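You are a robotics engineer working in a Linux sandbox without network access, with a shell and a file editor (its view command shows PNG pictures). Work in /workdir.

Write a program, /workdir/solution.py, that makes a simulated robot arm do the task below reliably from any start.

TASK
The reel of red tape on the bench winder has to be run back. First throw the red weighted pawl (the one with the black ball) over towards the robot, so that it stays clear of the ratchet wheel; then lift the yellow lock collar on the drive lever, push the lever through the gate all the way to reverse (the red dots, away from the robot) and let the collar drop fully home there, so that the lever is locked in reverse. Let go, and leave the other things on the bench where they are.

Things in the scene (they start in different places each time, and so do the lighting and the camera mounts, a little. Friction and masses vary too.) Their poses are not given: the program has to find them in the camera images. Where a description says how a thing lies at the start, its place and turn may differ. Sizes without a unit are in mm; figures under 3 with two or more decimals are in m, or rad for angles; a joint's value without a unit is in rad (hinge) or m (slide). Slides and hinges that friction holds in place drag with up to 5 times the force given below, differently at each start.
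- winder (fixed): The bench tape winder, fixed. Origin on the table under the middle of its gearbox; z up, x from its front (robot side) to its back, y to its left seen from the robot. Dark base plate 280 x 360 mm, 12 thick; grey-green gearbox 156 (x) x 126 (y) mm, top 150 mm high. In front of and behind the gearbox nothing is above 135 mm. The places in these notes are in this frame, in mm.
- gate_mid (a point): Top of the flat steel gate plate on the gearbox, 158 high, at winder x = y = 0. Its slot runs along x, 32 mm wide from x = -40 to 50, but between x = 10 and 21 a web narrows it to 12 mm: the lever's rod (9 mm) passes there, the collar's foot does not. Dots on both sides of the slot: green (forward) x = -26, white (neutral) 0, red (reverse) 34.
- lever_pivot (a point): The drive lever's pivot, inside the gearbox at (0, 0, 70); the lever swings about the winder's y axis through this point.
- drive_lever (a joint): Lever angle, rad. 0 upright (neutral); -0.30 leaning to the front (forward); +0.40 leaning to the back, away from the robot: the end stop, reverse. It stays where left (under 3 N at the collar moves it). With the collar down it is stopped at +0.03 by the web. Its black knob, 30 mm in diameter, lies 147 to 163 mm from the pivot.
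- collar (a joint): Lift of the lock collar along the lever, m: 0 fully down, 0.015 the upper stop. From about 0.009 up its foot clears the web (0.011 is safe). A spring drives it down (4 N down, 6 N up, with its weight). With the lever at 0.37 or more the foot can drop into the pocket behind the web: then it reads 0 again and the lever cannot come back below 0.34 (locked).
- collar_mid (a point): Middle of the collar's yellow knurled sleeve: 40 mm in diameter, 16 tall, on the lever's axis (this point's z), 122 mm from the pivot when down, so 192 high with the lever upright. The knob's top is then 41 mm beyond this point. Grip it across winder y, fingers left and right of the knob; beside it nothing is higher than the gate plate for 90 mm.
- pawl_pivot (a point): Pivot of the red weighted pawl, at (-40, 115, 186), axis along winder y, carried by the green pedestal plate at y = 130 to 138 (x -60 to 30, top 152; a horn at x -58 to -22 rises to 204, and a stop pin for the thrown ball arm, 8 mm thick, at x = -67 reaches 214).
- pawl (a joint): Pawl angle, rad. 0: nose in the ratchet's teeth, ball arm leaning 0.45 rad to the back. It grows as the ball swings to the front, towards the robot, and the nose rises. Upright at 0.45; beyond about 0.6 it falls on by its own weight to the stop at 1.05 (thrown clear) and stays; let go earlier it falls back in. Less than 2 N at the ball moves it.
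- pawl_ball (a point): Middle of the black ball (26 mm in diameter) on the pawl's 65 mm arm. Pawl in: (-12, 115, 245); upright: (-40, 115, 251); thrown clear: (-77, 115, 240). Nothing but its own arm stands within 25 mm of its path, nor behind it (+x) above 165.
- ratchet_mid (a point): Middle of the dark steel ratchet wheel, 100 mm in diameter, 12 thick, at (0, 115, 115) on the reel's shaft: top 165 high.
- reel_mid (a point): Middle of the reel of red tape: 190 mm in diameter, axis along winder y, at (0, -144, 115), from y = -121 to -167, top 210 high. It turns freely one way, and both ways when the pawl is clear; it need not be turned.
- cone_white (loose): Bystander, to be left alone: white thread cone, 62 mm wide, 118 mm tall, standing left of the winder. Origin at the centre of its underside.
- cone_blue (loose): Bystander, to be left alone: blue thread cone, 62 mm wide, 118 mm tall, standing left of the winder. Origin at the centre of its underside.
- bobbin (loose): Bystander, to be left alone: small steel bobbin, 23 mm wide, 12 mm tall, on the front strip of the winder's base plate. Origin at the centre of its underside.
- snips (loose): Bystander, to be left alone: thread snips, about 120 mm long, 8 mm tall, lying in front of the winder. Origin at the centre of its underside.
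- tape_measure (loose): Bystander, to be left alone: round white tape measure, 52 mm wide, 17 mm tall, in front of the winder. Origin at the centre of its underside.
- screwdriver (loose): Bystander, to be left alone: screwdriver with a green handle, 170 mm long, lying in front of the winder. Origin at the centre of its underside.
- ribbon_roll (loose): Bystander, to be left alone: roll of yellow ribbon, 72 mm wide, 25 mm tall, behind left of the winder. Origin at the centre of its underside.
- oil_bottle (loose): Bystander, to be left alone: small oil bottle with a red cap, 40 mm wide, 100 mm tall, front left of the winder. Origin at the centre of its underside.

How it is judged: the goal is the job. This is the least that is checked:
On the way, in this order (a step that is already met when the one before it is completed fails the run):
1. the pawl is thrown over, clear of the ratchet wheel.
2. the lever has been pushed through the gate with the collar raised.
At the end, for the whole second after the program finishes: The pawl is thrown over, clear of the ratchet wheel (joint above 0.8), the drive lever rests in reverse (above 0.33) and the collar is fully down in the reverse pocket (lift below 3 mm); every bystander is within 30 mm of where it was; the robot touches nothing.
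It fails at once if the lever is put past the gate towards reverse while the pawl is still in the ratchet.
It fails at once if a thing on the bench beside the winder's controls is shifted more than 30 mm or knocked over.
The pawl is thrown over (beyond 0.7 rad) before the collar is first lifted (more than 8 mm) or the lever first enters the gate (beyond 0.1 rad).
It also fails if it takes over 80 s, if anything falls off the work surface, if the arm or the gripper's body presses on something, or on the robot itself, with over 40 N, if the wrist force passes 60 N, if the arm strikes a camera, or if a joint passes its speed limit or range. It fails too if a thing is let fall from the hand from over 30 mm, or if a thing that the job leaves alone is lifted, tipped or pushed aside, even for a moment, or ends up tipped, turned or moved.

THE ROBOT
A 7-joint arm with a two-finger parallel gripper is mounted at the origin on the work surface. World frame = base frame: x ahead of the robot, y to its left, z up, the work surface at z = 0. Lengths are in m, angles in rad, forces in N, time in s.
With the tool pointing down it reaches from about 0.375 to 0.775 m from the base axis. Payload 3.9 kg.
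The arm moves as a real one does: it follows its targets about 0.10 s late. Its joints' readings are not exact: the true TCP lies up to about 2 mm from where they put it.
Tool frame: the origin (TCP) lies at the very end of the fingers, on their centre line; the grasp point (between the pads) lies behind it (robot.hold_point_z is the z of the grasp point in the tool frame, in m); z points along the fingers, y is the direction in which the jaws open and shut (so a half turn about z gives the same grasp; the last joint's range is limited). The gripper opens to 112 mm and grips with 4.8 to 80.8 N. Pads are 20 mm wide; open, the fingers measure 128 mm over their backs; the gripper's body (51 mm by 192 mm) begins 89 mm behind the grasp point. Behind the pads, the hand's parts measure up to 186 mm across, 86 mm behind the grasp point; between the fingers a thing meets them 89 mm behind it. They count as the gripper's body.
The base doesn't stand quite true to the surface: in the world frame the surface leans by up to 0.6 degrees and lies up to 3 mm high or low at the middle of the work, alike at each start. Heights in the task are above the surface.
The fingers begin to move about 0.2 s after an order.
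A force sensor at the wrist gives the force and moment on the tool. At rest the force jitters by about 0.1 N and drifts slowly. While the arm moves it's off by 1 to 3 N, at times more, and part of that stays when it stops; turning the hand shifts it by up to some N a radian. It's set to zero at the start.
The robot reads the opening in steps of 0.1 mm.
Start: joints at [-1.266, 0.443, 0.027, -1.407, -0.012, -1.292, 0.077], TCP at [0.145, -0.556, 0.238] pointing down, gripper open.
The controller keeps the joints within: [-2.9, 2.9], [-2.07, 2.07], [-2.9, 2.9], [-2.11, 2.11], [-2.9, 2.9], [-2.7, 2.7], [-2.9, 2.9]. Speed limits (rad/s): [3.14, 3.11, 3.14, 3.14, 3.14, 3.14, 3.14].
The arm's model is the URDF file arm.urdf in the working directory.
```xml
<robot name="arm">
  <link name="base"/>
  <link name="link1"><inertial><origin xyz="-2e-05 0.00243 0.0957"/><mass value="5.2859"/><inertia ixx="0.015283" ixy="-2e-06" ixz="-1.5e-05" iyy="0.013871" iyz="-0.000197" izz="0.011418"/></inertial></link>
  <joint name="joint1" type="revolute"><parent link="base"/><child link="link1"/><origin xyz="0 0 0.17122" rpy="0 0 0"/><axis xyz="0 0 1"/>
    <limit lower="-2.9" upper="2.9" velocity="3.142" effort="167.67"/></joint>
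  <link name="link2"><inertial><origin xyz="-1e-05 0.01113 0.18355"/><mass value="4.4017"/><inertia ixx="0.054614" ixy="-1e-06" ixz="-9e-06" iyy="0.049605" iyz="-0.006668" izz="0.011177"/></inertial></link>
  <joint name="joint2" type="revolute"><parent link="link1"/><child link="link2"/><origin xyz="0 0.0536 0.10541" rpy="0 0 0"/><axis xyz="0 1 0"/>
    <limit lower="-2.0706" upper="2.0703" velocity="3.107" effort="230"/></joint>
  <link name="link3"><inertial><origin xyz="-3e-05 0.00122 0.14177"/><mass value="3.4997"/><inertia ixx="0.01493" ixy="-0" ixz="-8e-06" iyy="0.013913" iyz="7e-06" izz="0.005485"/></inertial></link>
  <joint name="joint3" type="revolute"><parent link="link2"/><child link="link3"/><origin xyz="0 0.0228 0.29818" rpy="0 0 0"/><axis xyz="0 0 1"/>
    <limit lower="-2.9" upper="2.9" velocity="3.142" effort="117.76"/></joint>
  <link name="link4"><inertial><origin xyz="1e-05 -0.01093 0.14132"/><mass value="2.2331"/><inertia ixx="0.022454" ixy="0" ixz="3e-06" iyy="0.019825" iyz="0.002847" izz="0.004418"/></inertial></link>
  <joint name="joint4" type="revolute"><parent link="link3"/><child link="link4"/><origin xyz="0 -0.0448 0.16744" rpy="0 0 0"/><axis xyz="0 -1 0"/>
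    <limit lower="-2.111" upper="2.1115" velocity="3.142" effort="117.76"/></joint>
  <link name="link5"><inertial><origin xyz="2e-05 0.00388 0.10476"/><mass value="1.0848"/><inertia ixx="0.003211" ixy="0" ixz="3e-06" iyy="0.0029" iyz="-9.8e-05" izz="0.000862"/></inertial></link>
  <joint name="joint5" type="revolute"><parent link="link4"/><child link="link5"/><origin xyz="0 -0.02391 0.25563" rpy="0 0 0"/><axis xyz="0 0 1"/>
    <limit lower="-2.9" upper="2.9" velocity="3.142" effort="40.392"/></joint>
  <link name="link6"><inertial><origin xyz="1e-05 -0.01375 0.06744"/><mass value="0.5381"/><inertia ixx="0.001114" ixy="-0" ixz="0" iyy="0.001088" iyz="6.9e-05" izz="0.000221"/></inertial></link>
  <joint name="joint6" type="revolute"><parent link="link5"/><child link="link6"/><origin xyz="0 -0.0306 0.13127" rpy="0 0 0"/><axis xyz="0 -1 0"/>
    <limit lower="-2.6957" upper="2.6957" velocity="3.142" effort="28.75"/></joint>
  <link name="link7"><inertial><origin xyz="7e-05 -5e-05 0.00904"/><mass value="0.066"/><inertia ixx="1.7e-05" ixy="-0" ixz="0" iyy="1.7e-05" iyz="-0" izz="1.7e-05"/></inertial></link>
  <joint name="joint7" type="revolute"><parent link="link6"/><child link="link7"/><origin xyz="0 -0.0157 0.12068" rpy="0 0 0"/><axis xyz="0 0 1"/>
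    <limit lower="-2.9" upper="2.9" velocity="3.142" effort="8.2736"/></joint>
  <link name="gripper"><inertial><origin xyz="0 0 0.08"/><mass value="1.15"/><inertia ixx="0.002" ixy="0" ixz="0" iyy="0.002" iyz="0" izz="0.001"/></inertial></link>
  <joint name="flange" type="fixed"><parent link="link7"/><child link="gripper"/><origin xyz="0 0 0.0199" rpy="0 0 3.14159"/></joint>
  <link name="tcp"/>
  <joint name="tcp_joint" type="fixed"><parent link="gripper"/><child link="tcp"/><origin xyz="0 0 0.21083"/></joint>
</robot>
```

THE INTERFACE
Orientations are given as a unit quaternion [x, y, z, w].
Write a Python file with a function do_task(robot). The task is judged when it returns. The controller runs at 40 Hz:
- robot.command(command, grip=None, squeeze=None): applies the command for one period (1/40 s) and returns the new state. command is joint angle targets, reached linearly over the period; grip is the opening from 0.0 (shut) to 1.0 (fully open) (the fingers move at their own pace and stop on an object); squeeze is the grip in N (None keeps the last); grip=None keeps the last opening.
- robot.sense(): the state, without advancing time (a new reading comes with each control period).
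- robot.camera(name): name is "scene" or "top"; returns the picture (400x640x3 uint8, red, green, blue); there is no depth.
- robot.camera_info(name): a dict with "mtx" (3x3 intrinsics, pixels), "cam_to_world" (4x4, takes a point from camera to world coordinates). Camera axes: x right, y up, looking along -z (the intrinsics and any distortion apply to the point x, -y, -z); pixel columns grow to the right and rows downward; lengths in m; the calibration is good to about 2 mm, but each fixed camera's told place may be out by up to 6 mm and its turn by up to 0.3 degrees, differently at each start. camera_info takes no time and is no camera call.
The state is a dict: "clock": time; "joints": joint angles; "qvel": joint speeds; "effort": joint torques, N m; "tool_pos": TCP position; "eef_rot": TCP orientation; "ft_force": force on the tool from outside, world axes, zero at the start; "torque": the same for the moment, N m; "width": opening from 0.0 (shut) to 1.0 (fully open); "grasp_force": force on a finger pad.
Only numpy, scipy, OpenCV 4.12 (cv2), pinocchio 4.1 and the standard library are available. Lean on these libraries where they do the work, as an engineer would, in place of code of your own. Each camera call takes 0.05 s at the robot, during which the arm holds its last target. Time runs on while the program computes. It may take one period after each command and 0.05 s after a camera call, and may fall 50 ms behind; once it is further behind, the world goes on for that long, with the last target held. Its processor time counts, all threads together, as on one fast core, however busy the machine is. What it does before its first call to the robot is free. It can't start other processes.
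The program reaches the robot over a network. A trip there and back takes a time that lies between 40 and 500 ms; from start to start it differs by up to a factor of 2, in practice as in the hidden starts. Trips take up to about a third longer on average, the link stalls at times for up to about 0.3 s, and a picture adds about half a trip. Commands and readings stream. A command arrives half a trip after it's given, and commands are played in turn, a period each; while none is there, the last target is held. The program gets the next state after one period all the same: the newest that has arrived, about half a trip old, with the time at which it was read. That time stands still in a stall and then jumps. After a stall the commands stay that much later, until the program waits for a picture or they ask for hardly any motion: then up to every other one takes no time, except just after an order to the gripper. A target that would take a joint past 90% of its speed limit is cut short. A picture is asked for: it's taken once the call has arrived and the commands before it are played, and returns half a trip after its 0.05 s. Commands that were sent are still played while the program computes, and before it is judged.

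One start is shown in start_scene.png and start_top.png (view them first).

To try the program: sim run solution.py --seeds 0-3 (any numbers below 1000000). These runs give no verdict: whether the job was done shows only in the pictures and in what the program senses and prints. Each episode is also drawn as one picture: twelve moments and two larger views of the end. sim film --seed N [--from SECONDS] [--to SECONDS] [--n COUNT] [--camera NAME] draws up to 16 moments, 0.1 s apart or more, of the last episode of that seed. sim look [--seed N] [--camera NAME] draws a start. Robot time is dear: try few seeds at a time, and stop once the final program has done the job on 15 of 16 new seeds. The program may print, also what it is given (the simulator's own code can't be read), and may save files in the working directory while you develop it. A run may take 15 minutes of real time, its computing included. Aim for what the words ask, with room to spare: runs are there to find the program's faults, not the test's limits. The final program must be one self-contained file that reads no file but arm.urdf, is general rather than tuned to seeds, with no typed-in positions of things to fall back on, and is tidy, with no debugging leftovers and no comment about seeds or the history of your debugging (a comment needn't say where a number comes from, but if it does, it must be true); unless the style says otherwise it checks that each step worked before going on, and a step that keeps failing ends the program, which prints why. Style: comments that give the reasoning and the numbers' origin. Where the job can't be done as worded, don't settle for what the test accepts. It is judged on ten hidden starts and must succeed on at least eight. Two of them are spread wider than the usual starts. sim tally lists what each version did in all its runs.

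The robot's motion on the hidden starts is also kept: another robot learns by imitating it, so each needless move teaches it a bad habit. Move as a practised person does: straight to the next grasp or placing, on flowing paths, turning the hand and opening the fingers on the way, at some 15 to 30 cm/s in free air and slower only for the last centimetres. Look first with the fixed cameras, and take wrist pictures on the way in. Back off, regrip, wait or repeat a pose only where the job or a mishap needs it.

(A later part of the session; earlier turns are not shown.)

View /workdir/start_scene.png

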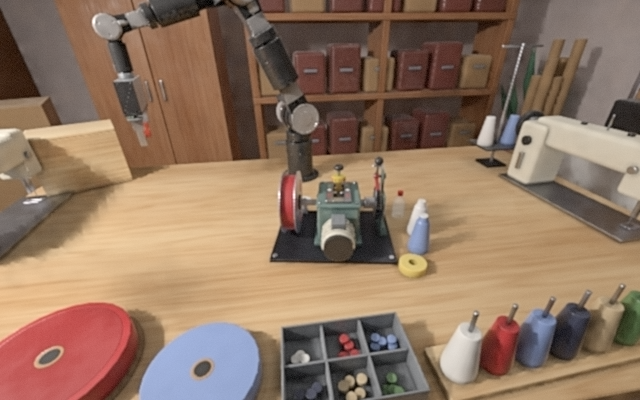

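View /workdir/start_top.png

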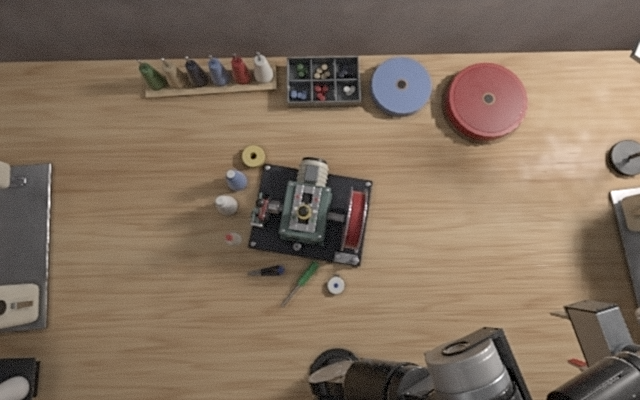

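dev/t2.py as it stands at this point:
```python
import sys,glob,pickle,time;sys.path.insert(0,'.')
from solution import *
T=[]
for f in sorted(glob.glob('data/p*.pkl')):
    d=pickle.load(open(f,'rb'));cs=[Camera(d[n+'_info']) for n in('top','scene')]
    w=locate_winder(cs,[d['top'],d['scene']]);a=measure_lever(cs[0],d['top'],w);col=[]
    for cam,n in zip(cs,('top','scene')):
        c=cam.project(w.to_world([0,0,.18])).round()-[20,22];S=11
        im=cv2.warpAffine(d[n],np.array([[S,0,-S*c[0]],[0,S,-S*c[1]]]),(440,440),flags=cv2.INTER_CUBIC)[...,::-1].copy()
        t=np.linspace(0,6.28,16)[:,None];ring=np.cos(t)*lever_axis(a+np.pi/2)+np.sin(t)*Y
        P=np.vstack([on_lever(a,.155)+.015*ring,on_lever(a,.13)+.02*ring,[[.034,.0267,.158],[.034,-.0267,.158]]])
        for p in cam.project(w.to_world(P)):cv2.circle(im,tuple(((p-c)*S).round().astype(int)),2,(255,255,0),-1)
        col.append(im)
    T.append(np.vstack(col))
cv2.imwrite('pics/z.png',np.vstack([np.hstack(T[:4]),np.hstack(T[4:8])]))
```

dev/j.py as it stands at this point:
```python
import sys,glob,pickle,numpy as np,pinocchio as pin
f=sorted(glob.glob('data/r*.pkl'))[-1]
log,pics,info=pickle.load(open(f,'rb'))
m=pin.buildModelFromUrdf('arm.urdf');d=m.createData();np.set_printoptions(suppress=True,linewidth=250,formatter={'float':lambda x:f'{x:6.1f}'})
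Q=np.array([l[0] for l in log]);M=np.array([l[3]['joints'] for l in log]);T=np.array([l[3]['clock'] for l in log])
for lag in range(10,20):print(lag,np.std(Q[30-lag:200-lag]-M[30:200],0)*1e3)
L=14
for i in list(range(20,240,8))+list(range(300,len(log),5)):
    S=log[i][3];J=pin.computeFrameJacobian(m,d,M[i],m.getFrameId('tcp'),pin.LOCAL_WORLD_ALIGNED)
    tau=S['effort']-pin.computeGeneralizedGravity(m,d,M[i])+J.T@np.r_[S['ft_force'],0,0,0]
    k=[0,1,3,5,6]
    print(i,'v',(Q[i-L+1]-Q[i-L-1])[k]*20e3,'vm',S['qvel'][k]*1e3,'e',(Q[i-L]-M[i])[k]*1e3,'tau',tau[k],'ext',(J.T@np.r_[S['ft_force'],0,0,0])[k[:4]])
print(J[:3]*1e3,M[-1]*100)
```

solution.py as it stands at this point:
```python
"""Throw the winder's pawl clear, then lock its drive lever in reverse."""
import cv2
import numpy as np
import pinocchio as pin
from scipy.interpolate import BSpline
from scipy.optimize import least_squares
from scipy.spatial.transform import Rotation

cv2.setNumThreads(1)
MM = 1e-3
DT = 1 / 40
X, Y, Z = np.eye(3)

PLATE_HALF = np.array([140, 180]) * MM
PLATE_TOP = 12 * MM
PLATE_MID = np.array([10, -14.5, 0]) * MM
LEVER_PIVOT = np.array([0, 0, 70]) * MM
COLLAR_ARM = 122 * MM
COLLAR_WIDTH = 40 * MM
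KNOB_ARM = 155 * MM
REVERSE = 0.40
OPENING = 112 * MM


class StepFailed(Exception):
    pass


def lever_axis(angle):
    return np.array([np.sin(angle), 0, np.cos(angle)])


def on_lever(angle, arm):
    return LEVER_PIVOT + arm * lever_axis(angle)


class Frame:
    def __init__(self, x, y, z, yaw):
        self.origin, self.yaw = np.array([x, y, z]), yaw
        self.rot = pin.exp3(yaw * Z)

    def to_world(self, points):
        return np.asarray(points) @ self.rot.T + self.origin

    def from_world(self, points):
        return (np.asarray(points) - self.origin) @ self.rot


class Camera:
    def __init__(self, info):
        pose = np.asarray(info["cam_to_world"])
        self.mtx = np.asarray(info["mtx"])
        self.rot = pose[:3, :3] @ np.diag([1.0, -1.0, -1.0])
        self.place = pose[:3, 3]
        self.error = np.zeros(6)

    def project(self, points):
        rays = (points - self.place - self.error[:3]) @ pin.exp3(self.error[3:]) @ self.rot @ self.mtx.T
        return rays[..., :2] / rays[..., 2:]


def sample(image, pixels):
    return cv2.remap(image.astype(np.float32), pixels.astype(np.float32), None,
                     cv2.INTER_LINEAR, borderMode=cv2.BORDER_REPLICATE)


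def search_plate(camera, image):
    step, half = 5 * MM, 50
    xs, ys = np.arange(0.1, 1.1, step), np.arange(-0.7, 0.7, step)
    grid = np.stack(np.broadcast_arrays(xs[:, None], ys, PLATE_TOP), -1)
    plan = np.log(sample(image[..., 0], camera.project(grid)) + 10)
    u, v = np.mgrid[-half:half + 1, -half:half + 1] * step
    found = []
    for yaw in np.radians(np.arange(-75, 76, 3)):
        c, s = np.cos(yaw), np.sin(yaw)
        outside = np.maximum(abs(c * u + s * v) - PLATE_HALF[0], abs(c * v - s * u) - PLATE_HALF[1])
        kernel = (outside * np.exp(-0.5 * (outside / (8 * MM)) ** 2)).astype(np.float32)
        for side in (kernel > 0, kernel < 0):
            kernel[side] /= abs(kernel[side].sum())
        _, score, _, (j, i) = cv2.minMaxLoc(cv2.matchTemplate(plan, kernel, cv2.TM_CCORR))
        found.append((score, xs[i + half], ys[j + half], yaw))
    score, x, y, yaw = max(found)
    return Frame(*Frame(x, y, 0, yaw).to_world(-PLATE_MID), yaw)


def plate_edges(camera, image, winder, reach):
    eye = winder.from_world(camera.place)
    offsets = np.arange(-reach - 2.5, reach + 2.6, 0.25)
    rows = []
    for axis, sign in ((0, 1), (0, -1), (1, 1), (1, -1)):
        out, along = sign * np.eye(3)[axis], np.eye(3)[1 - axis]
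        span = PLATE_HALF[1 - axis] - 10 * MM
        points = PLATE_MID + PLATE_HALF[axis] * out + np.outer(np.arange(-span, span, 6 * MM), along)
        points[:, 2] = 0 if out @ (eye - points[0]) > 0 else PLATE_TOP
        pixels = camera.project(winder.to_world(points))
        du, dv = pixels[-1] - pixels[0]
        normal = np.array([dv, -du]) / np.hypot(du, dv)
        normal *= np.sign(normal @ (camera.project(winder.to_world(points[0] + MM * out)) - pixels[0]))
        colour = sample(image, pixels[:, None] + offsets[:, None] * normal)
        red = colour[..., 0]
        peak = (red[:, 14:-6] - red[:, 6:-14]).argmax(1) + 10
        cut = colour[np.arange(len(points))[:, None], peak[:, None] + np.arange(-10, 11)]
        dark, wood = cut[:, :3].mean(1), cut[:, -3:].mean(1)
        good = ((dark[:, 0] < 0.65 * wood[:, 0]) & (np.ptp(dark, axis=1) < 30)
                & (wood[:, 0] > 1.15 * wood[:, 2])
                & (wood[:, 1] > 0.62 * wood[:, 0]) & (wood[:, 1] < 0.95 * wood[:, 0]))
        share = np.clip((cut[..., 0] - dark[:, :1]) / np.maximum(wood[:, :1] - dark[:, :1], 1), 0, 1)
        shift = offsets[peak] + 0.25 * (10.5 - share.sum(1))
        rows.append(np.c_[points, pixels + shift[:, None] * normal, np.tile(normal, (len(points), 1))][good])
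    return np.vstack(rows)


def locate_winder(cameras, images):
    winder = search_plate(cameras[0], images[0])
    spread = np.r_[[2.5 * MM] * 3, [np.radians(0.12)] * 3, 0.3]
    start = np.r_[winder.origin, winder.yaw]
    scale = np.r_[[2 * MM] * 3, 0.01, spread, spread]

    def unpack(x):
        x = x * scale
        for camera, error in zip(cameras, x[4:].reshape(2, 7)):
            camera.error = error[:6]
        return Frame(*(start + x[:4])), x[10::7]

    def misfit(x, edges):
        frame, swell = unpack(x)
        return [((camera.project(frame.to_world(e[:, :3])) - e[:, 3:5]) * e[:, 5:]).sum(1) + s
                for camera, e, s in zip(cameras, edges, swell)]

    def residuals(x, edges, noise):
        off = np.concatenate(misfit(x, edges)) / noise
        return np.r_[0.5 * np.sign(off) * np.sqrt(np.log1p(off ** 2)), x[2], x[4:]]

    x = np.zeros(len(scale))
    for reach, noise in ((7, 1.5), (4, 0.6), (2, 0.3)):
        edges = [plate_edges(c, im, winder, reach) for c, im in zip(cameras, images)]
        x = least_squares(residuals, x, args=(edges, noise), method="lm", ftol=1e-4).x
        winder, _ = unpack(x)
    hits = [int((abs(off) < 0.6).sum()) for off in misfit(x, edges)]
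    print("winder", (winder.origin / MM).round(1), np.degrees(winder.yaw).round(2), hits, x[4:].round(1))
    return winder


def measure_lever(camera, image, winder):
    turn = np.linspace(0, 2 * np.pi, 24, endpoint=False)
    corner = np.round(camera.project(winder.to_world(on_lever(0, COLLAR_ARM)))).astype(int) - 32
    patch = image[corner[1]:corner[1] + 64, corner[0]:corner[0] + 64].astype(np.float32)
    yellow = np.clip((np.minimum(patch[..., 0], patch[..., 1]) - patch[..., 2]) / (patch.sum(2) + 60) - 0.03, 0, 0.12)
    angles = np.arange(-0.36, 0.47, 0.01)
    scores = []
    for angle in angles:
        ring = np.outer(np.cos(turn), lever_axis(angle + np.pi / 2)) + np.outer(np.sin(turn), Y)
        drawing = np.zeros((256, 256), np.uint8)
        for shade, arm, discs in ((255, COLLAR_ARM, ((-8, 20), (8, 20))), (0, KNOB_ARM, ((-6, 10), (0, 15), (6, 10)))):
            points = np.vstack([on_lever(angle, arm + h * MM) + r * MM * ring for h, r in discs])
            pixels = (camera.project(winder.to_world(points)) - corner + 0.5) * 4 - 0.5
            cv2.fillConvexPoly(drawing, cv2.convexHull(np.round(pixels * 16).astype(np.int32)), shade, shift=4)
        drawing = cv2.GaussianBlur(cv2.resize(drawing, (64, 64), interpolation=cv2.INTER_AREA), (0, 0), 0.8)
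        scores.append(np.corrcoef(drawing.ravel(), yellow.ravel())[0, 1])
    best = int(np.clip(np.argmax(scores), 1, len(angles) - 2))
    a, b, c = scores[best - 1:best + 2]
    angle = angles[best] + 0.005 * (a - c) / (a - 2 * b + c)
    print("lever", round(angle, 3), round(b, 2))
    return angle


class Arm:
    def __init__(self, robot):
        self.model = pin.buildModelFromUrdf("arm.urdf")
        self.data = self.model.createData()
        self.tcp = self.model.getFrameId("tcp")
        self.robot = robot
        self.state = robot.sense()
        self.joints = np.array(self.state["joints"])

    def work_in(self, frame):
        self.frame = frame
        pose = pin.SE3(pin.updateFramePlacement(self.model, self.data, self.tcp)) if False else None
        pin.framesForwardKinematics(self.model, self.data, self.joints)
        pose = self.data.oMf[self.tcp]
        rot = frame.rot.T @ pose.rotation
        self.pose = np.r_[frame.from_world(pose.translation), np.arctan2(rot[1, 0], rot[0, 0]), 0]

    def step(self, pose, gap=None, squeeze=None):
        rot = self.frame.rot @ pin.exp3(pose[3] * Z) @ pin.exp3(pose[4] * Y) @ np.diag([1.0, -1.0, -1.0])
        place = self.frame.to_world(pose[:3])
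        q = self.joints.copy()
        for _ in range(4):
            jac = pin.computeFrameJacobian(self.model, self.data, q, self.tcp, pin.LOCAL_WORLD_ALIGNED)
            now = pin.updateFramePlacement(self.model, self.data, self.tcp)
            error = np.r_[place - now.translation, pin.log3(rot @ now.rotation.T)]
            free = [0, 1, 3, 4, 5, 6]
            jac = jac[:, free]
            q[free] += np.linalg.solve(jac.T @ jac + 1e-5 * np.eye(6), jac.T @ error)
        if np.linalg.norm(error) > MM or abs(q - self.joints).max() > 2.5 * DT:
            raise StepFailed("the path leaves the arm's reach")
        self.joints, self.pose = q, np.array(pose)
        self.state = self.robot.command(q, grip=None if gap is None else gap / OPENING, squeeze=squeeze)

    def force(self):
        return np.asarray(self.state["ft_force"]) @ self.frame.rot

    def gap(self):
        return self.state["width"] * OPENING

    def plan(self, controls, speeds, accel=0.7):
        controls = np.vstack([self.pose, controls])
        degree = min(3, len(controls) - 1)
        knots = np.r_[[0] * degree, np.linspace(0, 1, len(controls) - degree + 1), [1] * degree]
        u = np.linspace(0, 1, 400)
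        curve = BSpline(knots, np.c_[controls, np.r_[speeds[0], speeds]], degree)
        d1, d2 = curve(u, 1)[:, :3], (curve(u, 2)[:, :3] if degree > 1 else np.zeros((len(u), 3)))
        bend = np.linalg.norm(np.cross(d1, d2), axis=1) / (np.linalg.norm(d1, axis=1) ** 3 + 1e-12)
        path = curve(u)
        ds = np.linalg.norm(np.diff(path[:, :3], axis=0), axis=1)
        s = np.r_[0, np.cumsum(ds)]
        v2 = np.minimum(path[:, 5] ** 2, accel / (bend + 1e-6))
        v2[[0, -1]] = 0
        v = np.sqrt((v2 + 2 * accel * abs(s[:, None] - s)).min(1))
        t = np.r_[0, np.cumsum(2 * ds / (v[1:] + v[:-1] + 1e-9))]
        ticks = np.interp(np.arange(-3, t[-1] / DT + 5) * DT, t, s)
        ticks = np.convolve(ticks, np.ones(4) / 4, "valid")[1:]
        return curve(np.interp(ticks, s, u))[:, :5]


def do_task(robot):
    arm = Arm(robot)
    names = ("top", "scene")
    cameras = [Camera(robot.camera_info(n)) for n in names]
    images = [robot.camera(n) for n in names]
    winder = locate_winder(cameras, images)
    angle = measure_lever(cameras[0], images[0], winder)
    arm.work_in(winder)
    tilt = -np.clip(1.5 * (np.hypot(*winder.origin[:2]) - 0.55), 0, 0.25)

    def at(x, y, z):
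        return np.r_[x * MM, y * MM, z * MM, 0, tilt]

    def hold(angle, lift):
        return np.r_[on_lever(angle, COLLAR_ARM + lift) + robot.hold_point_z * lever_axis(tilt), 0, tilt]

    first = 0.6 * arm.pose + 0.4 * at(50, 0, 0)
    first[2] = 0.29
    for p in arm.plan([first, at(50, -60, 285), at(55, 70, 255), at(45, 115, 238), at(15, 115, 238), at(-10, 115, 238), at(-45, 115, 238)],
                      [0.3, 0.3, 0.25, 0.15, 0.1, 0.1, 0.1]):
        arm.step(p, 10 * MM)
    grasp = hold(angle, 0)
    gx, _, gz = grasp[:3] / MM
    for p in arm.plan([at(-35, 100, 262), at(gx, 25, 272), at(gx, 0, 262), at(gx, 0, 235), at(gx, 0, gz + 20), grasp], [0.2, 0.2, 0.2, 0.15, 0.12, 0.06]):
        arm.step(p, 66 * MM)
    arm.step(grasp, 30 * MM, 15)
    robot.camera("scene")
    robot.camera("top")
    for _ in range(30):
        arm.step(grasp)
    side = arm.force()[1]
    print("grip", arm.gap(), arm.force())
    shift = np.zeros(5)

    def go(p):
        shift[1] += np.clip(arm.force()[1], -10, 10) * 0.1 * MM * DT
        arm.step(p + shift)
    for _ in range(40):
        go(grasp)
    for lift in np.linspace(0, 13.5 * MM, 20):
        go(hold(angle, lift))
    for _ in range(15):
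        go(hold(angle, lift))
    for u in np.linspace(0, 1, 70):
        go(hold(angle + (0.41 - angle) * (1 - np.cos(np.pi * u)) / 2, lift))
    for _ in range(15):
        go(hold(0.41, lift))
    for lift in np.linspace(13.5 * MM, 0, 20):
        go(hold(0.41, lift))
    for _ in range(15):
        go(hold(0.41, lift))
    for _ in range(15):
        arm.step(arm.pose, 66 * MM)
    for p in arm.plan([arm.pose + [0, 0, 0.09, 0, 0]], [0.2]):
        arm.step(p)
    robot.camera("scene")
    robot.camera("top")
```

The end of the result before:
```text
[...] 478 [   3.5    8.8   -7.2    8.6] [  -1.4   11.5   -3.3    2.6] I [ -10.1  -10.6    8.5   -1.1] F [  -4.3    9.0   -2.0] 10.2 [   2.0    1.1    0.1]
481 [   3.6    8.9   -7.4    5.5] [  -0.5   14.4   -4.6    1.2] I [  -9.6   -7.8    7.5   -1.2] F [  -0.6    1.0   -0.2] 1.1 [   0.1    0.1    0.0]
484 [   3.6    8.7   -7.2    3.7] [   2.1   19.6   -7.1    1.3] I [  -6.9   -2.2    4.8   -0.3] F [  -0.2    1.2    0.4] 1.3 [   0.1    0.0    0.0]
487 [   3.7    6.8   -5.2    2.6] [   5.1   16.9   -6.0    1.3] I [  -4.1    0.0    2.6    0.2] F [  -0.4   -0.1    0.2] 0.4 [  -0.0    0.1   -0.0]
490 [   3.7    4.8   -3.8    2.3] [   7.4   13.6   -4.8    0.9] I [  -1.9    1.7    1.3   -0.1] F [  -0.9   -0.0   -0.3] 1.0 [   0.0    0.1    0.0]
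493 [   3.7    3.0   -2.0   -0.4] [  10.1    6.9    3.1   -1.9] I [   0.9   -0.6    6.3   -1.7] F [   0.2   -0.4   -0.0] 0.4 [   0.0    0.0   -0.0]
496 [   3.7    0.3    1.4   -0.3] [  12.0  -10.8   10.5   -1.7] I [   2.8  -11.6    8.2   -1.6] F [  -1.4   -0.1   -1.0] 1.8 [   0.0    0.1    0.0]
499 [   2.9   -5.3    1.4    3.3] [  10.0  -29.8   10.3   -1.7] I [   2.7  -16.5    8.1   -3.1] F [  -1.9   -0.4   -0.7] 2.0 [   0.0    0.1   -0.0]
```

```bash
cd /workdir; cat > solution.py <<'E'
"""Throw the winder's pawl clear, then lock its drive lever in reverse.

The two fixed cameras give the winder's pose and the lever's angle. The nearly shut
fingers sweep the pawl's ball over, open on the way to the collar, and grip it. The hand
then lifts the collar, turns with the lever about its pivot, and lowers the collar home.

Places are in the winder's frame unless said otherwise. A hand pose is (x, y, z, yaw, tilt)
of the TCP: yaw 0 has the jaws across winder y, and tilt is counted like the lever's angle.
"""
import cv2
import numpy as np
import pinocchio as pin
from scipy.interpolate import BSpline
from scipy.optimize import least_squares

MM = 1e-3
DT = 1 / 40
X, Y, Z = np.eye(3)
ATTEMPTS = 3

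# The winder, from the task's notes.
PLATE_HALF = np.array([140, 180]) * MM
PLATE_TOP = 12 * MM
GATE_TOP = 158 * MM
LEVER_PIVOT = np.array([0, 0, 70]) * MM
COLLAR_ARM = 122 * MM
COLLAR_WIDTH = 40 * MM
KNOB_ARM = 155 * MM
REVERSE = 0.40
PAWL_PIVOT = np.array([-40, 115, 186]) * MM
PAWL_THROW = 1.05
# Not in the notes, so measured in the cameras' pictures: the base plate's middle,
# the gate plate's outline (x from, x to, half width) and the lean of the pawl's red nose.
PLATE_MID = np.array([11, -14, 0]) * MM
GATE_OUTLINE = np.array([-60, 70, 37]) * MM
PAWL_NOSE = 2.0

# The hand.
FULL_GAP = 112 * MM
PUSH_GAP = 10 * MM     # with 8 mm fingers: a face as wide as the ball, which can't slip through
CLEAR_GAP = 66 * MM    # 13 mm to spare on each side of the collar
FIRST_SQUEEZE = 15     # N; if one finger lands first, this bounds the side load
SQUEEZE = 35           # N; has to hold the lever's drag (up to 5 x 3 N) and the spring (6 N)
FORCE_LIMIT = 42       # N; readings come late, so stop well short of the 60 N allowed

# Working the lever.
LIFT = 13 * MM         # midway between "safe" (11) and the upper stop (15)
SAFE_LIFT = 11 * MM
HOME_LIFT = 5 * MM     # tells the pocket (0) from the top of the web (9)
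# In contact the joints follow like springs with dry friction, and one that turns back sticks
# for a while: up to 8 mm at the TCP in trials. Tilting the hand on by 2 mrad for each mm that
# it goes down or up keeps shoulder and elbow turning the same way from grasp to release.
LEAN = 2.0             # rad/m
STIFFNESS = 2.5 / MM   # N/m along the lever's travel, from the joints' torques and lags in trials
LATENCY = 0.6          # s; the longest round trip plus the arm's lag


class StepFailed(Exception):
    """A step did not work; the text says why."""


def leaning(angle):
    """Unit vector that leans by this angle from upright towards the winder's back."""
    return np.array([np.sin(angle), 0, np.cos(angle)])


def on_lever(angle, arm):
    return LEVER_PIVOT + arm * leaning(angle)


class Frame:
    """An upright frame in the world."""

    def __init__(self, x, y, z, yaw):
        self.origin, self.yaw, self.rot = np.array([x, y, z]), yaw, pin.exp3(yaw * Z)

    def to_world(self, points):
        return np.asarray(points) @ self.rot.T + self.origin

    def from_world(self, points):
        return (np.asarray(points) - self.origin) @ self.rot


# ---------------------------------------------------------------- seeing

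class Camera:
    """A fixed camera. `error` is the shift and turn by which its told pose is out."""

    def __init__(self, robot, name):
        info = robot.camera_info(name)
        pose = np.asarray(info["cam_to_world"])
        self.robot, self.name = robot, name
        self.mtx = np.asarray(info["mtx"])
        self.rot = pose[:3, :3] @ np.diag([1.0, -1.0, -1.0])
        self.place = pose[:3, 3]
        self.error = np.zeros(6)

    def picture(self):
        return self.robot.camera(self.name).astype(np.float32)

    def project(self, points):
        rays = (points - self.place - self.error[:3]) @ pin.exp3(self.error[3:]) @ self.rot @ self.mtx.T
        return rays[..., :2] / rays[..., 2:]


def sample(image, pixels):
    return cv2.remap(image, pixels.astype(np.float32), None, cv2.INTER_LINEAR,
                     borderMode=cv2.BORDER_REPLICATE)


def search_plate(camera, image):
    """Rough winder pose: the dark rectangle of the base plate's size in a plan of the bench."""
    step, half = 5 * MM, 50
    xs, ys = np.arange(0.1, 1.1, step), np.arange(-0.7, 0.7, step)
    grid = np.stack(np.broadcast_arrays(xs[:, None], ys, PLATE_TOP), -1)
    # Wood is brightest in red, and the logarithm makes contrast the same in light and shade.
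    plan = np.log(sample(image, camera.project(grid))[..., 0] + 10)
    u, v = np.mgrid[-half:half + 1, -half:half + 1] * step
    found = []
    # The winder's front faces the robot, which settles the rectangle's half turn.
    for yaw in np.radians(np.arange(-75, 76, 3)):
        c, s = np.cos(yaw), np.sin(yaw)
        outside = np.maximum(abs(c * u + s * v) - PLATE_HALF[0], abs(c * v - s * u) - PLATE_HALF[1])
        kernel = (outside * np.exp(-0.5 * (outside / (8 * MM)) ** 2)).astype(np.float32)
        for side in (kernel > 0, kernel < 0):
            kernel[side] /= abs(kernel[side].sum())
        _, score, _, (j, i) = cv2.minMaxLoc(cv2.matchTemplate(plan, kernel, cv2.TM_CCORR))
        found.append((score, xs[i + half], ys[j + half], yaw))
    _, x, y, yaw = max(found)
    return Frame(*Frame(x, y, 0, yaw).to_world(-PLATE_MID), yaw)


def plate_edges(camera, image, winder, reach):
    """Dark-to-wood edges within `reach` pixels of the plate's expected outline.

    Each row holds a point of the outline (3), the pixel found (2) and the edge's normal (2).
    """
    eye = winder.from_world(camera.place)
    offsets = np.arange(-reach - 2.5, reach + 2.6, 0.25)
    rows = []
    for out, along in ((X, Y), (-X, Y), (Y, X), (-Y, X)):
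        span = PLATE_HALF @ along[:2] - 10 * MM
        points = PLATE_MID + PLATE_HALF @ abs(out[:2]) * out + np.outer(np.arange(-span, span, 6 * MM), along)
        # A side that faces the camera meets the wood with its lower edge.
        points[:, 2] = 0 if out @ (eye - points[0]) > 0 else PLATE_TOP
        pixels = camera.project(winder.to_world(points))
        du, dv = pixels[-1] - pixels[0]
        normal = np.array([dv, -du]) / np.hypot(du, dv)
        normal *= np.sign(normal @ (camera.project(winder.to_world(points[0] + MM * out)) - pixels[0]))
        colour = sample(image, pixels[:, None] + offsets[:, None] * normal)
        # Cut out 5 pixels (21 samples) round the steepest rise in red.
        peak = (colour[:, 14:-6, 0] - colour[:, 6:-14, 0]).argmax(1) + 10
        cut = colour[np.arange(len(points))[:, None], peak[:, None] + np.arange(-10, 11)]
        dark, wood = cut[:, :3].mean(1), cut[:, -3:].mean(1)
        red, green, blue = wood.T
        # Dark grey inside and tan outside: this drops the stretches that something hides.
        good = ((dark[:, 0] < 0.65 * red) & (np.ptp(dark, axis=1) < 30)
                & (red > 1.15 * blue) & (green > 0.62 * red) & (green < 0.95 * red))
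        # The share of wood in the cut places the edge to a fraction of a pixel.
        share = np.clip((cut[..., 0] - dark[:, :1]) / np.maximum(wood[:, :1] - dark[:, :1], 1), 0, 1)
        pixels = pixels + np.outer(offsets[peak] + 0.25 * (10.5 - share.sum(1)), normal)
        rows.append(np.c_[points, pixels, np.tile(normal, (len(points), 1))][good])
    return np.vstack(rows)


def locate_winder(cameras, images):
    """Fit the winder's pose and the cameras' errors together to the plate's outline."""
    winder = search_plate(cameras[0], images[0])
    start = np.r_[winder.origin, winder.yaw]
    # Unknowns are in units of their likely size, about 0.4 of the stated bounds for a camera
    # (6 mm, 0.3 degrees). Each camera's seventh is how far blur swells the outline, in pixels.
    spread = np.r_[[2.5 * MM] * 3, [np.radians(0.12)] * 3, 0.3]
    scale = np.r_[[2 * MM] * 3, 0.01, spread, spread]

    def adopt(x):
        x = x * scale
        for camera, error in zip(cameras, x[4:].reshape(2, 7)):
            camera.error = error[:6]
        return Frame(*(start + x[:4])), x[10::7]

    def misfit(x, edges):
        frame, swells = adopt(x)
        return [((camera.project(frame.to_world(e[:, :3])) - e[:, 3:5]) * e[:, 5:]).sum(1) + swell
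                for camera, e, swell in zip(cameras, edges, swells)]

    def residuals(x, edges, noise):
        # Cauchy loss on the edges only; the surface's height and the cameras keep plain priors.
        off = np.concatenate(misfit(x, edges)) / noise
        return np.r_[0.5 * np.sign(off) * np.sqrt(np.log1p(off ** 2)), x[2], x[4:]]

    x = np.zeros(len(scale))
    for reach, noise in ((7, 1.5), (4, 0.6), (2, 0.3)):
        edges = [plate_edges(camera, image, winder, reach) for camera, image in zip(cameras, images)]
        # The outline has 200 points, of which the top camera usually sees well over half.
        if len(edges[0]) < 50:
            raise StepFailed("the winder's base plate is not to be seen")
        x = least_squares(residuals, x, args=(edges, noise), method="lm", ftol=1e-4).x
        winder, _ = adopt(x)
    if (abs(misfit(x, edges)[0]) < 0.6).sum() < 50:
        raise StepFailed("the outline found does not fit the winder's base plate")
    return winder


def measure_lever(camera, image, winder, lifts):
    """The lever's angle, and which of `lifts` the collar has.

    Gate, slot, collar and knob are drawn for each candidate, and their colours are fitted
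    to the picture, so the lighting doesn't matter. The drawing that fits best wins.
    """
    size, fine = 64, 4
    corner = np.round(camera.project(winder.to_world(on_lever(0, COLLAR_ARM)))) - size // 2
    patch = sample(image, corner + np.stack(np.meshgrid(range(size), range(size)), -1)).reshape(-1, 3)
    turn = np.linspace(0, 2 * np.pi, 24, endpoint=False)

    def draw(points):
        pixels = (camera.project(winder.to_world(points)) - corner + 0.5) * fine - 0.5
        mask = np.zeros((size * fine, size * fine), np.uint8)
        cv2.fillConvexPoly(mask, cv2.convexHull(np.round(pixels * 16).astype(np.int32)), 255, shift=4)
        mask = cv2.resize(mask, (size, size), interpolation=cv2.INTER_AREA)
        return cv2.GaussianBlur(mask, (0, 0), 0.7).ravel() / 255

    def flat(front, back, half):
        return draw([(x, y, GATE_TOP) for x in (front, back) for y in (-half, half)])

    def turned(angle, arm, discs):
        ring = np.outer(np.cos(turn), leaning(angle + np.pi / 2)) + np.outer(np.sin(turn), Y)
        return draw(np.vstack([on_lever(angle, arm + h * MM) + r * MM * ring for h, r in discs]))

    lid, gate = flat(-78 * MM, 78 * MM, 63 * MM), flat(*GATE_OUTLINE)
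    slot = flat(-40 * MM, 10 * MM, 16 * MM) + flat(10 * MM, 21 * MM, 6 * MM) + flat(21 * MM, 50 * MM, 16 * MM)
    ground = np.c_[np.ones(size * size), lid, gate, slot]

    def misfit(angle, lift):
        knob = turned(angle, KNOB_ARM, ((-7, 7), (-4, 13), (0, 15), (4, 13), (7, 7)))
        sleeve = turned(angle, COLLAR_ARM + lift, ((-8, 20), (8, 20))) * (1 - knob)
        parts = np.c_[ground * (1 - knob - sleeve)[:, None], sleeve, knob]
        fit = parts.T @ patch
        return -(np.linalg.lstsq(parts.T @ parts, fit, rcond=None)[0] * fit).sum()

    rough = min(np.arange(-0.32, 0.43, 0.03), key=lambda angle: misfit(angle, 0))
    return min(((angle, lift) for angle in rough + np.arange(-0.06, 0.061, 0.005) for lift in lifts),
               key=lambda candidate: misfit(*candidate))


def pawl_change(camera, before, after, winder):
    """How much red has left the place of the pawl's nose in the teeth and come to its raised place.

    The nose is used as the black ball can be hidden by the hand or lost against the arm's base.
    """
    points = [[PAWL_PIVOT + r * MM * leaning(lean) for r in range(25, 50, 3)]
              for lean in (PAWL_NOSE, PAWL_NOSE - PAWL_THROW)]
    pixels = camera.project(winder.to_world(points))
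    colours = np.array([sample(image, pixels) for image in (before, after)])
    redness = ((colours[..., 0] - colours[..., 1]) / (colours.sum(-1) + 1)).mean(-1)
    in_teeth, raised = redness[1] - redness[0]
    return raised - in_teeth


# ---------------------------------------------------------------- moving

class Arm:
    """Streams hand poses, given in the winder's frame, and reads the state in that frame."""

    # Six joints suffice; with the third left alone the elbow stays up, as it starts.
    MOVING = [0, 1, 3, 4, 5, 6]

    def __init__(self, robot, model, winder):
        self.robot, self.model, self.winder = robot, model, winder
        self.data, self.tcp = model.createData(), model.getFrameId("tcp")
        self.state = robot.sense()
        self.joints = np.array(self.state["joints"])
        pin.framesForwardKinematics(model, self.data, self.joints)
        hand = self.data.oMf[self.tcp]
        heading = hand.rotation[:, 0] @ winder.rot
        self.pose = np.r_[winder.from_world(hand.translation), np.arctan2(heading[1], heading[0]), 0]

    def step(self, pose, gap=None, squeeze=None):
        """Command one period."""
        place = self.winder.to_world(pose[:3])
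        rot = self.winder.rot @ pin.exp3(pose[3] * Z) @ pin.exp3(pose[4] * Y) @ pin.exp3(np.pi * X)
        q = self.joints.copy()
        for _ in range(4):
            jac = pin.computeFrameJacobian(self.model, self.data, q, self.tcp, pin.LOCAL_WORLD_ALIGNED)
            hand = pin.updateFramePlacement(self.model, self.data, self.tcp)
            error = np.r_[place - hand.translation, pin.log3(rot @ hand.rotation.T)]
            q[self.MOVING] += np.linalg.lstsq(jac[:, self.MOVING], error, rcond=None)[0]
        if (np.linalg.norm(error) > MM or (abs(q) > self.model.upperPositionLimit).any()
                or (abs(q - self.joints) > 0.8 * self.model.velocityLimit * DT).any()):
            raise StepFailed("the path leaves the arm's reach")
        self.joints, self.pose = q, np.array(pose)
        self.state = self.robot.command(q, grip=None if gap is None else gap / FULL_GAP, squeeze=squeeze)

    def path(self, controls, accel=0.7):
        """Poses, one a period, along the B-spline from here with (pose, speed) control points.

        A B-spline stays inside its control points' hull, so their clearances hold for the path.
        """
        rows = [np.r_[self.pose, controls[0][1]]] + [np.r_[pose, speed] for pose, speed in controls]
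        degree = min(3, len(controls))
        knots = np.r_[[0] * degree, np.linspace(0, 1, len(rows) - degree + 1), [1] * degree]
        curve, u = BSpline(knots, rows, degree), np.linspace(0, 1, 400)
        points, d1, d2 = curve(u), curve(u, 1)[:, :3], curve(u, 2)[:, :3]
        bend = np.linalg.norm(np.cross(d1, d2), axis=1) / (np.linalg.norm(d1, axis=1) ** 3 + 1e-12)
        ds = np.linalg.norm(np.diff(points[:, :3], axis=0), axis=1)
        s = np.r_[0, np.cumsum(ds)]
        # The fastest speed that keeps to the limits and to `accel`, in bends and along the way.
        limit = np.minimum(points[:, 5] ** 2, accel / (bend + 1e-6))
        limit[[0, -1]] = 0
        speed = np.sqrt((limit + 2 * accel * abs(s[:, None] - s)).min(1))
        t = np.r_[0, np.cumsum(2 * ds / (speed[1:] + speed[:-1] + 1e-9))]
        # A moving mean over four periods rounds off the steps in acceleration.
        ticks = np.convolve(np.interp(np.arange(-2, t[-1] / DT + 4) * DT, t, s), np.ones(4) / 4, "valid")
        return curve(np.interp(ticks, s, u))[:, :5]

    def follow(self, poses, gap=None, squeeze=None):
        for pose in poses:
            self.step(pose, gap, squeeze)
            if np.linalg.norm(self.force()) > FORCE_LIMIT:
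                raise StepFailed("the hand ran into something")

    def tilt_range(self, point):
        """The tilts at which the hand reaches this point with the elbow neither folded nor straight.

        From the URDF: the shoulder is 0.277 high, the wrist 0.351 behind the TCP, and they
        can be 0.43 to 0.85 apart; 0.03 is kept in hand at both ends.
        """
        tilts = np.linspace(-0.8, 0.8, 161)
        wrists = self.winder.to_world([point + 0.351 * leaning(tilt) for tilt in tilts])
        apart = np.linalg.norm(wrists - 0.277 * Z, axis=1)
        tilts = tilts[(apart > 0.46) & (apart < 0.82)]
        if not len(tilts):
            raise StepFailed("the winder is out of the arm's reach")
        return tilts[0], tilts[-1]

    def force(self):
        return np.asarray(self.state["ft_force"]) @ self.winder.rot

    def gap(self):
        return self.state["width"] * FULL_GAP

    def grasp_point(self):
        rot = pin.Quaternion(np.asarray(self.state["eef_rot"], float)).matrix()
        return self.winder.from_world(self.state["tool_pos"] + self.robot.hold_point_z * rot[:, 2])


def pose_at(x, y, z, tilt):
    """A hand pose from a place in mm."""
    return np.r_[x * MM, y * MM, z * MM, 0, tilt]


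def sweep_pawl(arm, next_tilt):
    """Come round behind the ball and sweep it towards the robot, in one movement."""
    # Already half way to the tilt wanted at the collar, or more if the reach calls for it.
    tilt = min(next_tilt / 2, 0, arm.tilt_range(np.array([50, 60, 270]) * MM)[1])
    # Halfway there the fingertips are well above the reel (210) and the knob (233).
    halfway = (arm.pose + pose_at(45, -60, 0, tilt)) / 2
    halfway[2] = 290 * MM
    # The ball's middle runs 245 to 251 high, so tips at 238 have it on their side faces.
    # With the TCP at x = -45 the ball is at -68 (half a pad and its radius further on):
    # pawl angle 0.9, 18 mm past where it falls on by itself and 9 mm short of its stop.
    arm.follow(arm.path([(halfway, 0.3),
                         (pose_at(45, -60, 280, tilt), 0.3),
                         (pose_at(55, 70, 255, tilt), 0.25),
                         (pose_at(45, 115, 238, tilt), 0.15),
                         (pose_at(15, 115, 238, tilt), 0.1),
                         (pose_at(-10, 115, 238, tilt), 0.1),
                         (pose_at(-45, 115, 238, tilt), 0.1)]), PUSH_GAP)


class Lever:
    """One go at the lever, from the approach to the release, starting at a seen angle and lift.

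    `angle`, `lift`, `side` and `skew` (the hand's tilt less the lever's angle) are what is commanded.
    """

    def __init__(self, arm, angle, lift):
        self.arm, self.angle, self.lift, self.side = arm, angle, lift, 0.0
        # In line with the lever where the reach allows that at both ends of the swing.
        least = arm.tilt_range(on_lever(angle, COLLAR_ARM))[0] - angle + 0.05
        most = arm.tilt_range(on_lever(REVERSE, COLLAR_ARM + LIFT))[1] - REVERSE - 0.1
        self.skew = min(max(0, least), most)
        self.zero = np.zeros(2)

    def pose(self):
        tilt = self.angle + self.skew
        collar = on_lever(self.angle, COLLAR_ARM + self.lift) + self.side * Y
        return np.r_[collar + self.arm.robot.hold_point_z * leaning(tilt), 0, tilt]

    def felt(self):
        """The lever's angle and the collar's lift, going by where the hand has really got to."""
        x, _, z = self.arm.grasp_point() - LEVER_PIVOT
        return np.array([np.arctan2(x, z), np.hypot(x, z) - COLLAR_ARM]) - self.zero

    def step(self, squeeze=SQUEEZE):
        force = self.arm.force()
        # The lever can't give sideways, so the hand does: 0.15 mm/s for each N
        # beyond the sensor's 2 N of error, slow enough to be stable with late readings.
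        self.side += (force[1] - np.clip(force[1], -2, 2)) * 0.15 * MM * DT
        self.arm.step(self.pose(), squeeze=squeeze)
        if np.linalg.norm(force) > FORCE_LIMIT:
            raise StepFailed("the lever or its collar is blocked")
        if self.arm.gap() < COLLAR_WIDTH - 3 * MM:
            raise StepFailed("the collar is not between the fingers")

    def wait_for(self, done, seconds, why, squeeze=SQUEEZE):
        for _ in range(round(seconds / DT)):
            if done():
                return
            self.step(squeeze)
        raise StepFailed(why)

    def slide(self, lift):
        """Move the collar along the lever in half a second."""
        start = self.lift
        for share in (1 - np.cos(np.linspace(0, np.pi, 21)[1:])) / 2:
            goal = start + share * (lift - start)
            self.skew += LEAN * abs(goal - self.lift)
            self.lift = goal
            self.step()

    def reach(self):
        """Go over the knob and down round it, the fingers opening on the way and closing on arrival."""
        grasp, here = self.pose(), self.arm.pose
        up = np.r_[leaning(grasp[4]), 0, 0]
        lean = np.r_[0, 0, 0, 0, -LEAN]
        # The knob's top is 53 mm up from the fingertips' final place; they cross it at 85.
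        over = grasp + 85 * MM * up + 20 * MM * lean
        away = here + [0.1, 0.15, 0.8, 0, 0.15] * (over - here)
        across = over + [0.25, 0.25, 0, 0, 0.25] * (here - over)
        poses = self.arm.path([(away, 0.2), (across, 0.2), (over, 0.2),
                               (grasp + 50 * MM * up + 20 * MM * lean, 0.15),
                               (grasp + 20 * MM * (up + lean), 0.1), (grasp, 0.05)])
        # The fingers start 0.2 s after the order, so it is given that much ahead.
        self.arm.follow(poses[:-8], CLEAR_GAP)
        self.arm.follow(poses[-8:], COLLAR_WIDTH - 10 * MM, FIRST_SQUEEZE)

    def grip(self):
        self.wait_for(lambda: abs(self.arm.gap() - COLLAR_WIDTH) < MM and self.arm.state["grasp_force"] > 5,
                      4, "the fingers did not close on the collar", FIRST_SQUEEZE)
        self.zero = self.felt() - [self.angle, self.lift]

    def swing(self):
        """Push the lever to its end stop, entering the gate only once the collar is felt to be up."""
        speed, drag, is_up, rested = 0.0, 0.0, False, 0.0
        for tick in range(round(7 / DT)):
            angle, lift = self.felt()
            push = -self.arm.force() @ leaning(angle + np.pi / 2)
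            pull = -self.arm.force() @ leaning(angle)
            is_up = is_up or lift > SAFE_LIFT or (pull > 15 and lift > HOME_LIFT)
            if tick * DT > LATENCY:
                # Trim the lift, but give way to the upper stop: the spring alone is 6 N.
                self.lift += (LIFT - lift if pull < 10 else (10 - pull) * 0.3 * MM) * DT
            if angle < REVERSE - 0.06:
                drag += 0.2 * (push - drag)
            elif angle > REVERSE - 0.005 or (angle > REVERSE - 0.03 and push > drag + 6):
                if speed == 0:
                    return
            # Aim 2 mm beyond the stop, plus what the arm gives under the drag; then creep on if need be.
            beyond = 2 * MM + max(drag - 4, 0) / STIFFNESS + max(rested - LATENCY, 0) * 8 * MM
            goal = REVERSE + beyond / (COLLAR_ARM + LIFT) if is_up else 0.0
            left = max(goal - self.angle, 0)
            # Up to 0.55 rad/s: 7 cm/s at the collar and 26 cm/s at the wrist.
            speed = min(speed + 1.5 * DT, 0.55, np.sqrt(2 * 0.8 * left), left / DT)
            self.angle += speed * DT
            rested += DT * (is_up and speed < 0.07)
            if rested > LATENCY:
                speed = 0
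            self.step()
        raise StepFailed("the lever did not reach reverse" if is_up else "the collar did not come up")

    def lock(self):
        """Lower the collar; it only goes down if its foot is over the reverse pocket."""
        self.slide(self.lift - self.felt()[1])
        self.wait_for(lambda: self.felt()[1] < HOME_LIFT, 2 * LATENCY, "the collar did not go down in reverse")

    def leave(self):
        """Let go, and draw the hand up off the knob."""
        for _ in range(12):  # 0.2 s for the fingers to start, 0.1 s to come off the collar
            self.arm.step(self.arm.pose, CLEAR_GAP)
        clear = self.arm.pose + [-15 * MM, 0, 80 * MM, 0, 0]
        clear[4] = min(clear[4] - 0.1, self.arm.tilt_range(clear[:3])[1])
        for pose in self.arm.path([(clear, 0.2)]):
            self.arm.step(pose)


# ---------------------------------------------------------------- the job

def find_winder(cameras):
    for attempt in range(1, ATTEMPTS + 1):
        images = [camera.picture() for camera in cameras]
        try:
            return locate_winder(cameras, images), images
        except StepFailed:
            if attempt == ATTEMPTS:
                raise


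def run_back(robot):
    model = pin.buildModelFromUrdf("arm.urdf")
    top, scene = Camera(robot, "top"), Camera(robot, "scene")
    winder, (top_view, first_view) = find_winder((top, scene))
    angle, lift = measure_lever(top, top_view, winder, [0.0])
    print("winder", (winder.origin / MM).round(1), np.degrees(winder.yaw).round(1), "lever", round(angle, 3))
    arm = Arm(robot, model, winder)
    pawl_clear = False
    for _ in range(ATTEMPTS):
        lever = Lever(arm, angle, lift)
        if not pawl_clear:
            sweep_pawl(arm, lever.pose()[4])
        lever.reach()
        try:
            # This picture is taken while the fingers close, when the arm stands still anyway.
            if not pawl_clear:
                change = pawl_change(scene, first_view, scene.picture(), winder)
                print("pawl", change)
                pawl_clear = change > 0.05
            if not pawl_clear:
                raise StepFailed("the pawl is still in the ratchet")
            lever.grip()
            lever.slide(LIFT)
            lever.swing()
            print("swing", lever.felt(), lever.angle, lever.lift, lever.side, arm.force())
            lever.lock()
            trouble = None
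        except StepFailed as failure:
            trouble = failure
        lever.leave()
        # From here the arm hides the lever from the top camera.
        angle, lift = measure_lever(scene, scene.picture(), winder, np.arange(0, 13, 1) * MM)
        print("end", angle, lift, trouble)
        return
    raise StepFailed(f"{trouble}, after {ATTEMPTS} attempts")


def do_task(robot):
    try:
        run_back(robot)
    except StepFailed as failure:
        print(f"Stopped: {failure}.")
E
cat > dev/common.py <<'E'
import sys,glob,pickle,time;sys.path.insert(0,'/workdir')
from solution import *
class Fake:
    def __init__(s,info):s.info=info
    def camera_info(s,n):return s.info[n]
def load(f):
    d=pickle.load(open(f,'rb'));log=None
    if isinstance(d,dict): info={n:d[n+'_info'] for n in('top','scene')};pics=[(n,0,d[n]) for n in('top','scene')]
    else: log,pics,info=d
    pics=[(n,k,im.astype(np.float32)) for n,k,im in pics]
    cs=[Camera(Fake(info),n) for n in('top','scene')]
    return cs,locate_winder(cs,[pics[0][2],pics[1][2]]),pics,log
def crop(cam,w,im,ctr,half,S,P=()):
    c=cam.project(w.to_world(ctr)).round()-half
    o=cv2.warpAffine(im,np.array([[S,0,-S*c[0]],[0,S,-S*c[1]]]),(2*half*S,2*half*S),flags=cv2.INTER_CUBIC).clip(0,255).astype(np.uint8)[...,::-1].copy()
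    if len(P):
        for p in cam.project(w.to_world(P)):cv2.circle(o,tuple(((p-c)*S).round().astype(int)),2,(255,255,0),-1)
    return o
def rings(a,l=0):
    t=np.linspace(0,6.28,16)[:,None];ring=np.cos(t)*leaning(a+np.pi/2)+np.sin(t)*Y
    return np.vstack([on_lever(a,.155)+.015*ring,on_lever(a,.13+l)+.02*ring,[[.034,.0267,.158],[.034,-.0267,.158]]])
NOSE=np.array([PAWL_PIVOT + r * MM * leaning(lean) for r in range(25, 50, 6) for lean in (PAWL_NOSE, PAWL_NOSE - PAWL_THROW)]+[[-.012,.115,.245],[-.077,.115,.24]])
E
cat > dev/t2.py <<'E'
from common import *
T=[]
for f in sorted(glob.glob('data/p*.pkl')):
    cs,w,pics,_=load(f);t=time.process_time();a,_=measure_lever(cs[0],pics[0][2],w,[0]);t=time.process_time()-t
    print(round(a,3),t,measure_lever(cs[1],pics[1][2],w,np.arange(-3,13)*MM))
    T.append(np.vstack([crop(cs[0],w,pics[0][2],[-.01,0,.19],22,5,rings(a)),crop(cs[1],w,pics[1][2],[-.01,0,.19],22,5,rings(a)),crop(cs[1],w,pics[1][2],[-.02,.115,.2],22,5,NOSE)]))
cv2.imwrite('pics/z.png',np.hstack(T))
cs,w,pics,_=load(sorted(glob.glob('data/r*.pkl'))[0])
print([pawl_change(cs[1],pics[1][2],pics[k][2],w) for k in(2,4)],measure_lever(cs[1],pics[4][2],w,np.arange(-3,13)*MM))
E
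python dev/t2.py
```

View /workdir/pics/z.png

```text
-0.055 0.079171039 (np.float64(-0.060000000000000275), np.float64(0.009000000000000001))
-0.255 0.07879473800000003 (np.float64(-0.17000000000000015), np.float64(0.003))
-0.12 0.07411522599999998 (np.float64(-0.13000000000000023), np.float64(0.005))
-0.28 0.07836285700000012 (np.float64(-0.2450000000000001), np.float64(0.0))
-0.205 0.06141896899999999 (np.float64(-0.1550000000000002), np.float64(-0.003))
-0.02 0.08369428700000014 (np.float64(-0.03500000000000031), np.float64(0.0))
-0.25 0.07103980999999937 (np.float64(-0.19000000000000017), np.float64(-0.003))
-0.18 0.07821560100000013 (np.float64(-0.17000000000000018), np.float64(0.003))
[np.float32(0.12233862), np.float32(0.12951146)] (np.float64(0.3599999999999993), np.float64(0.012))
```

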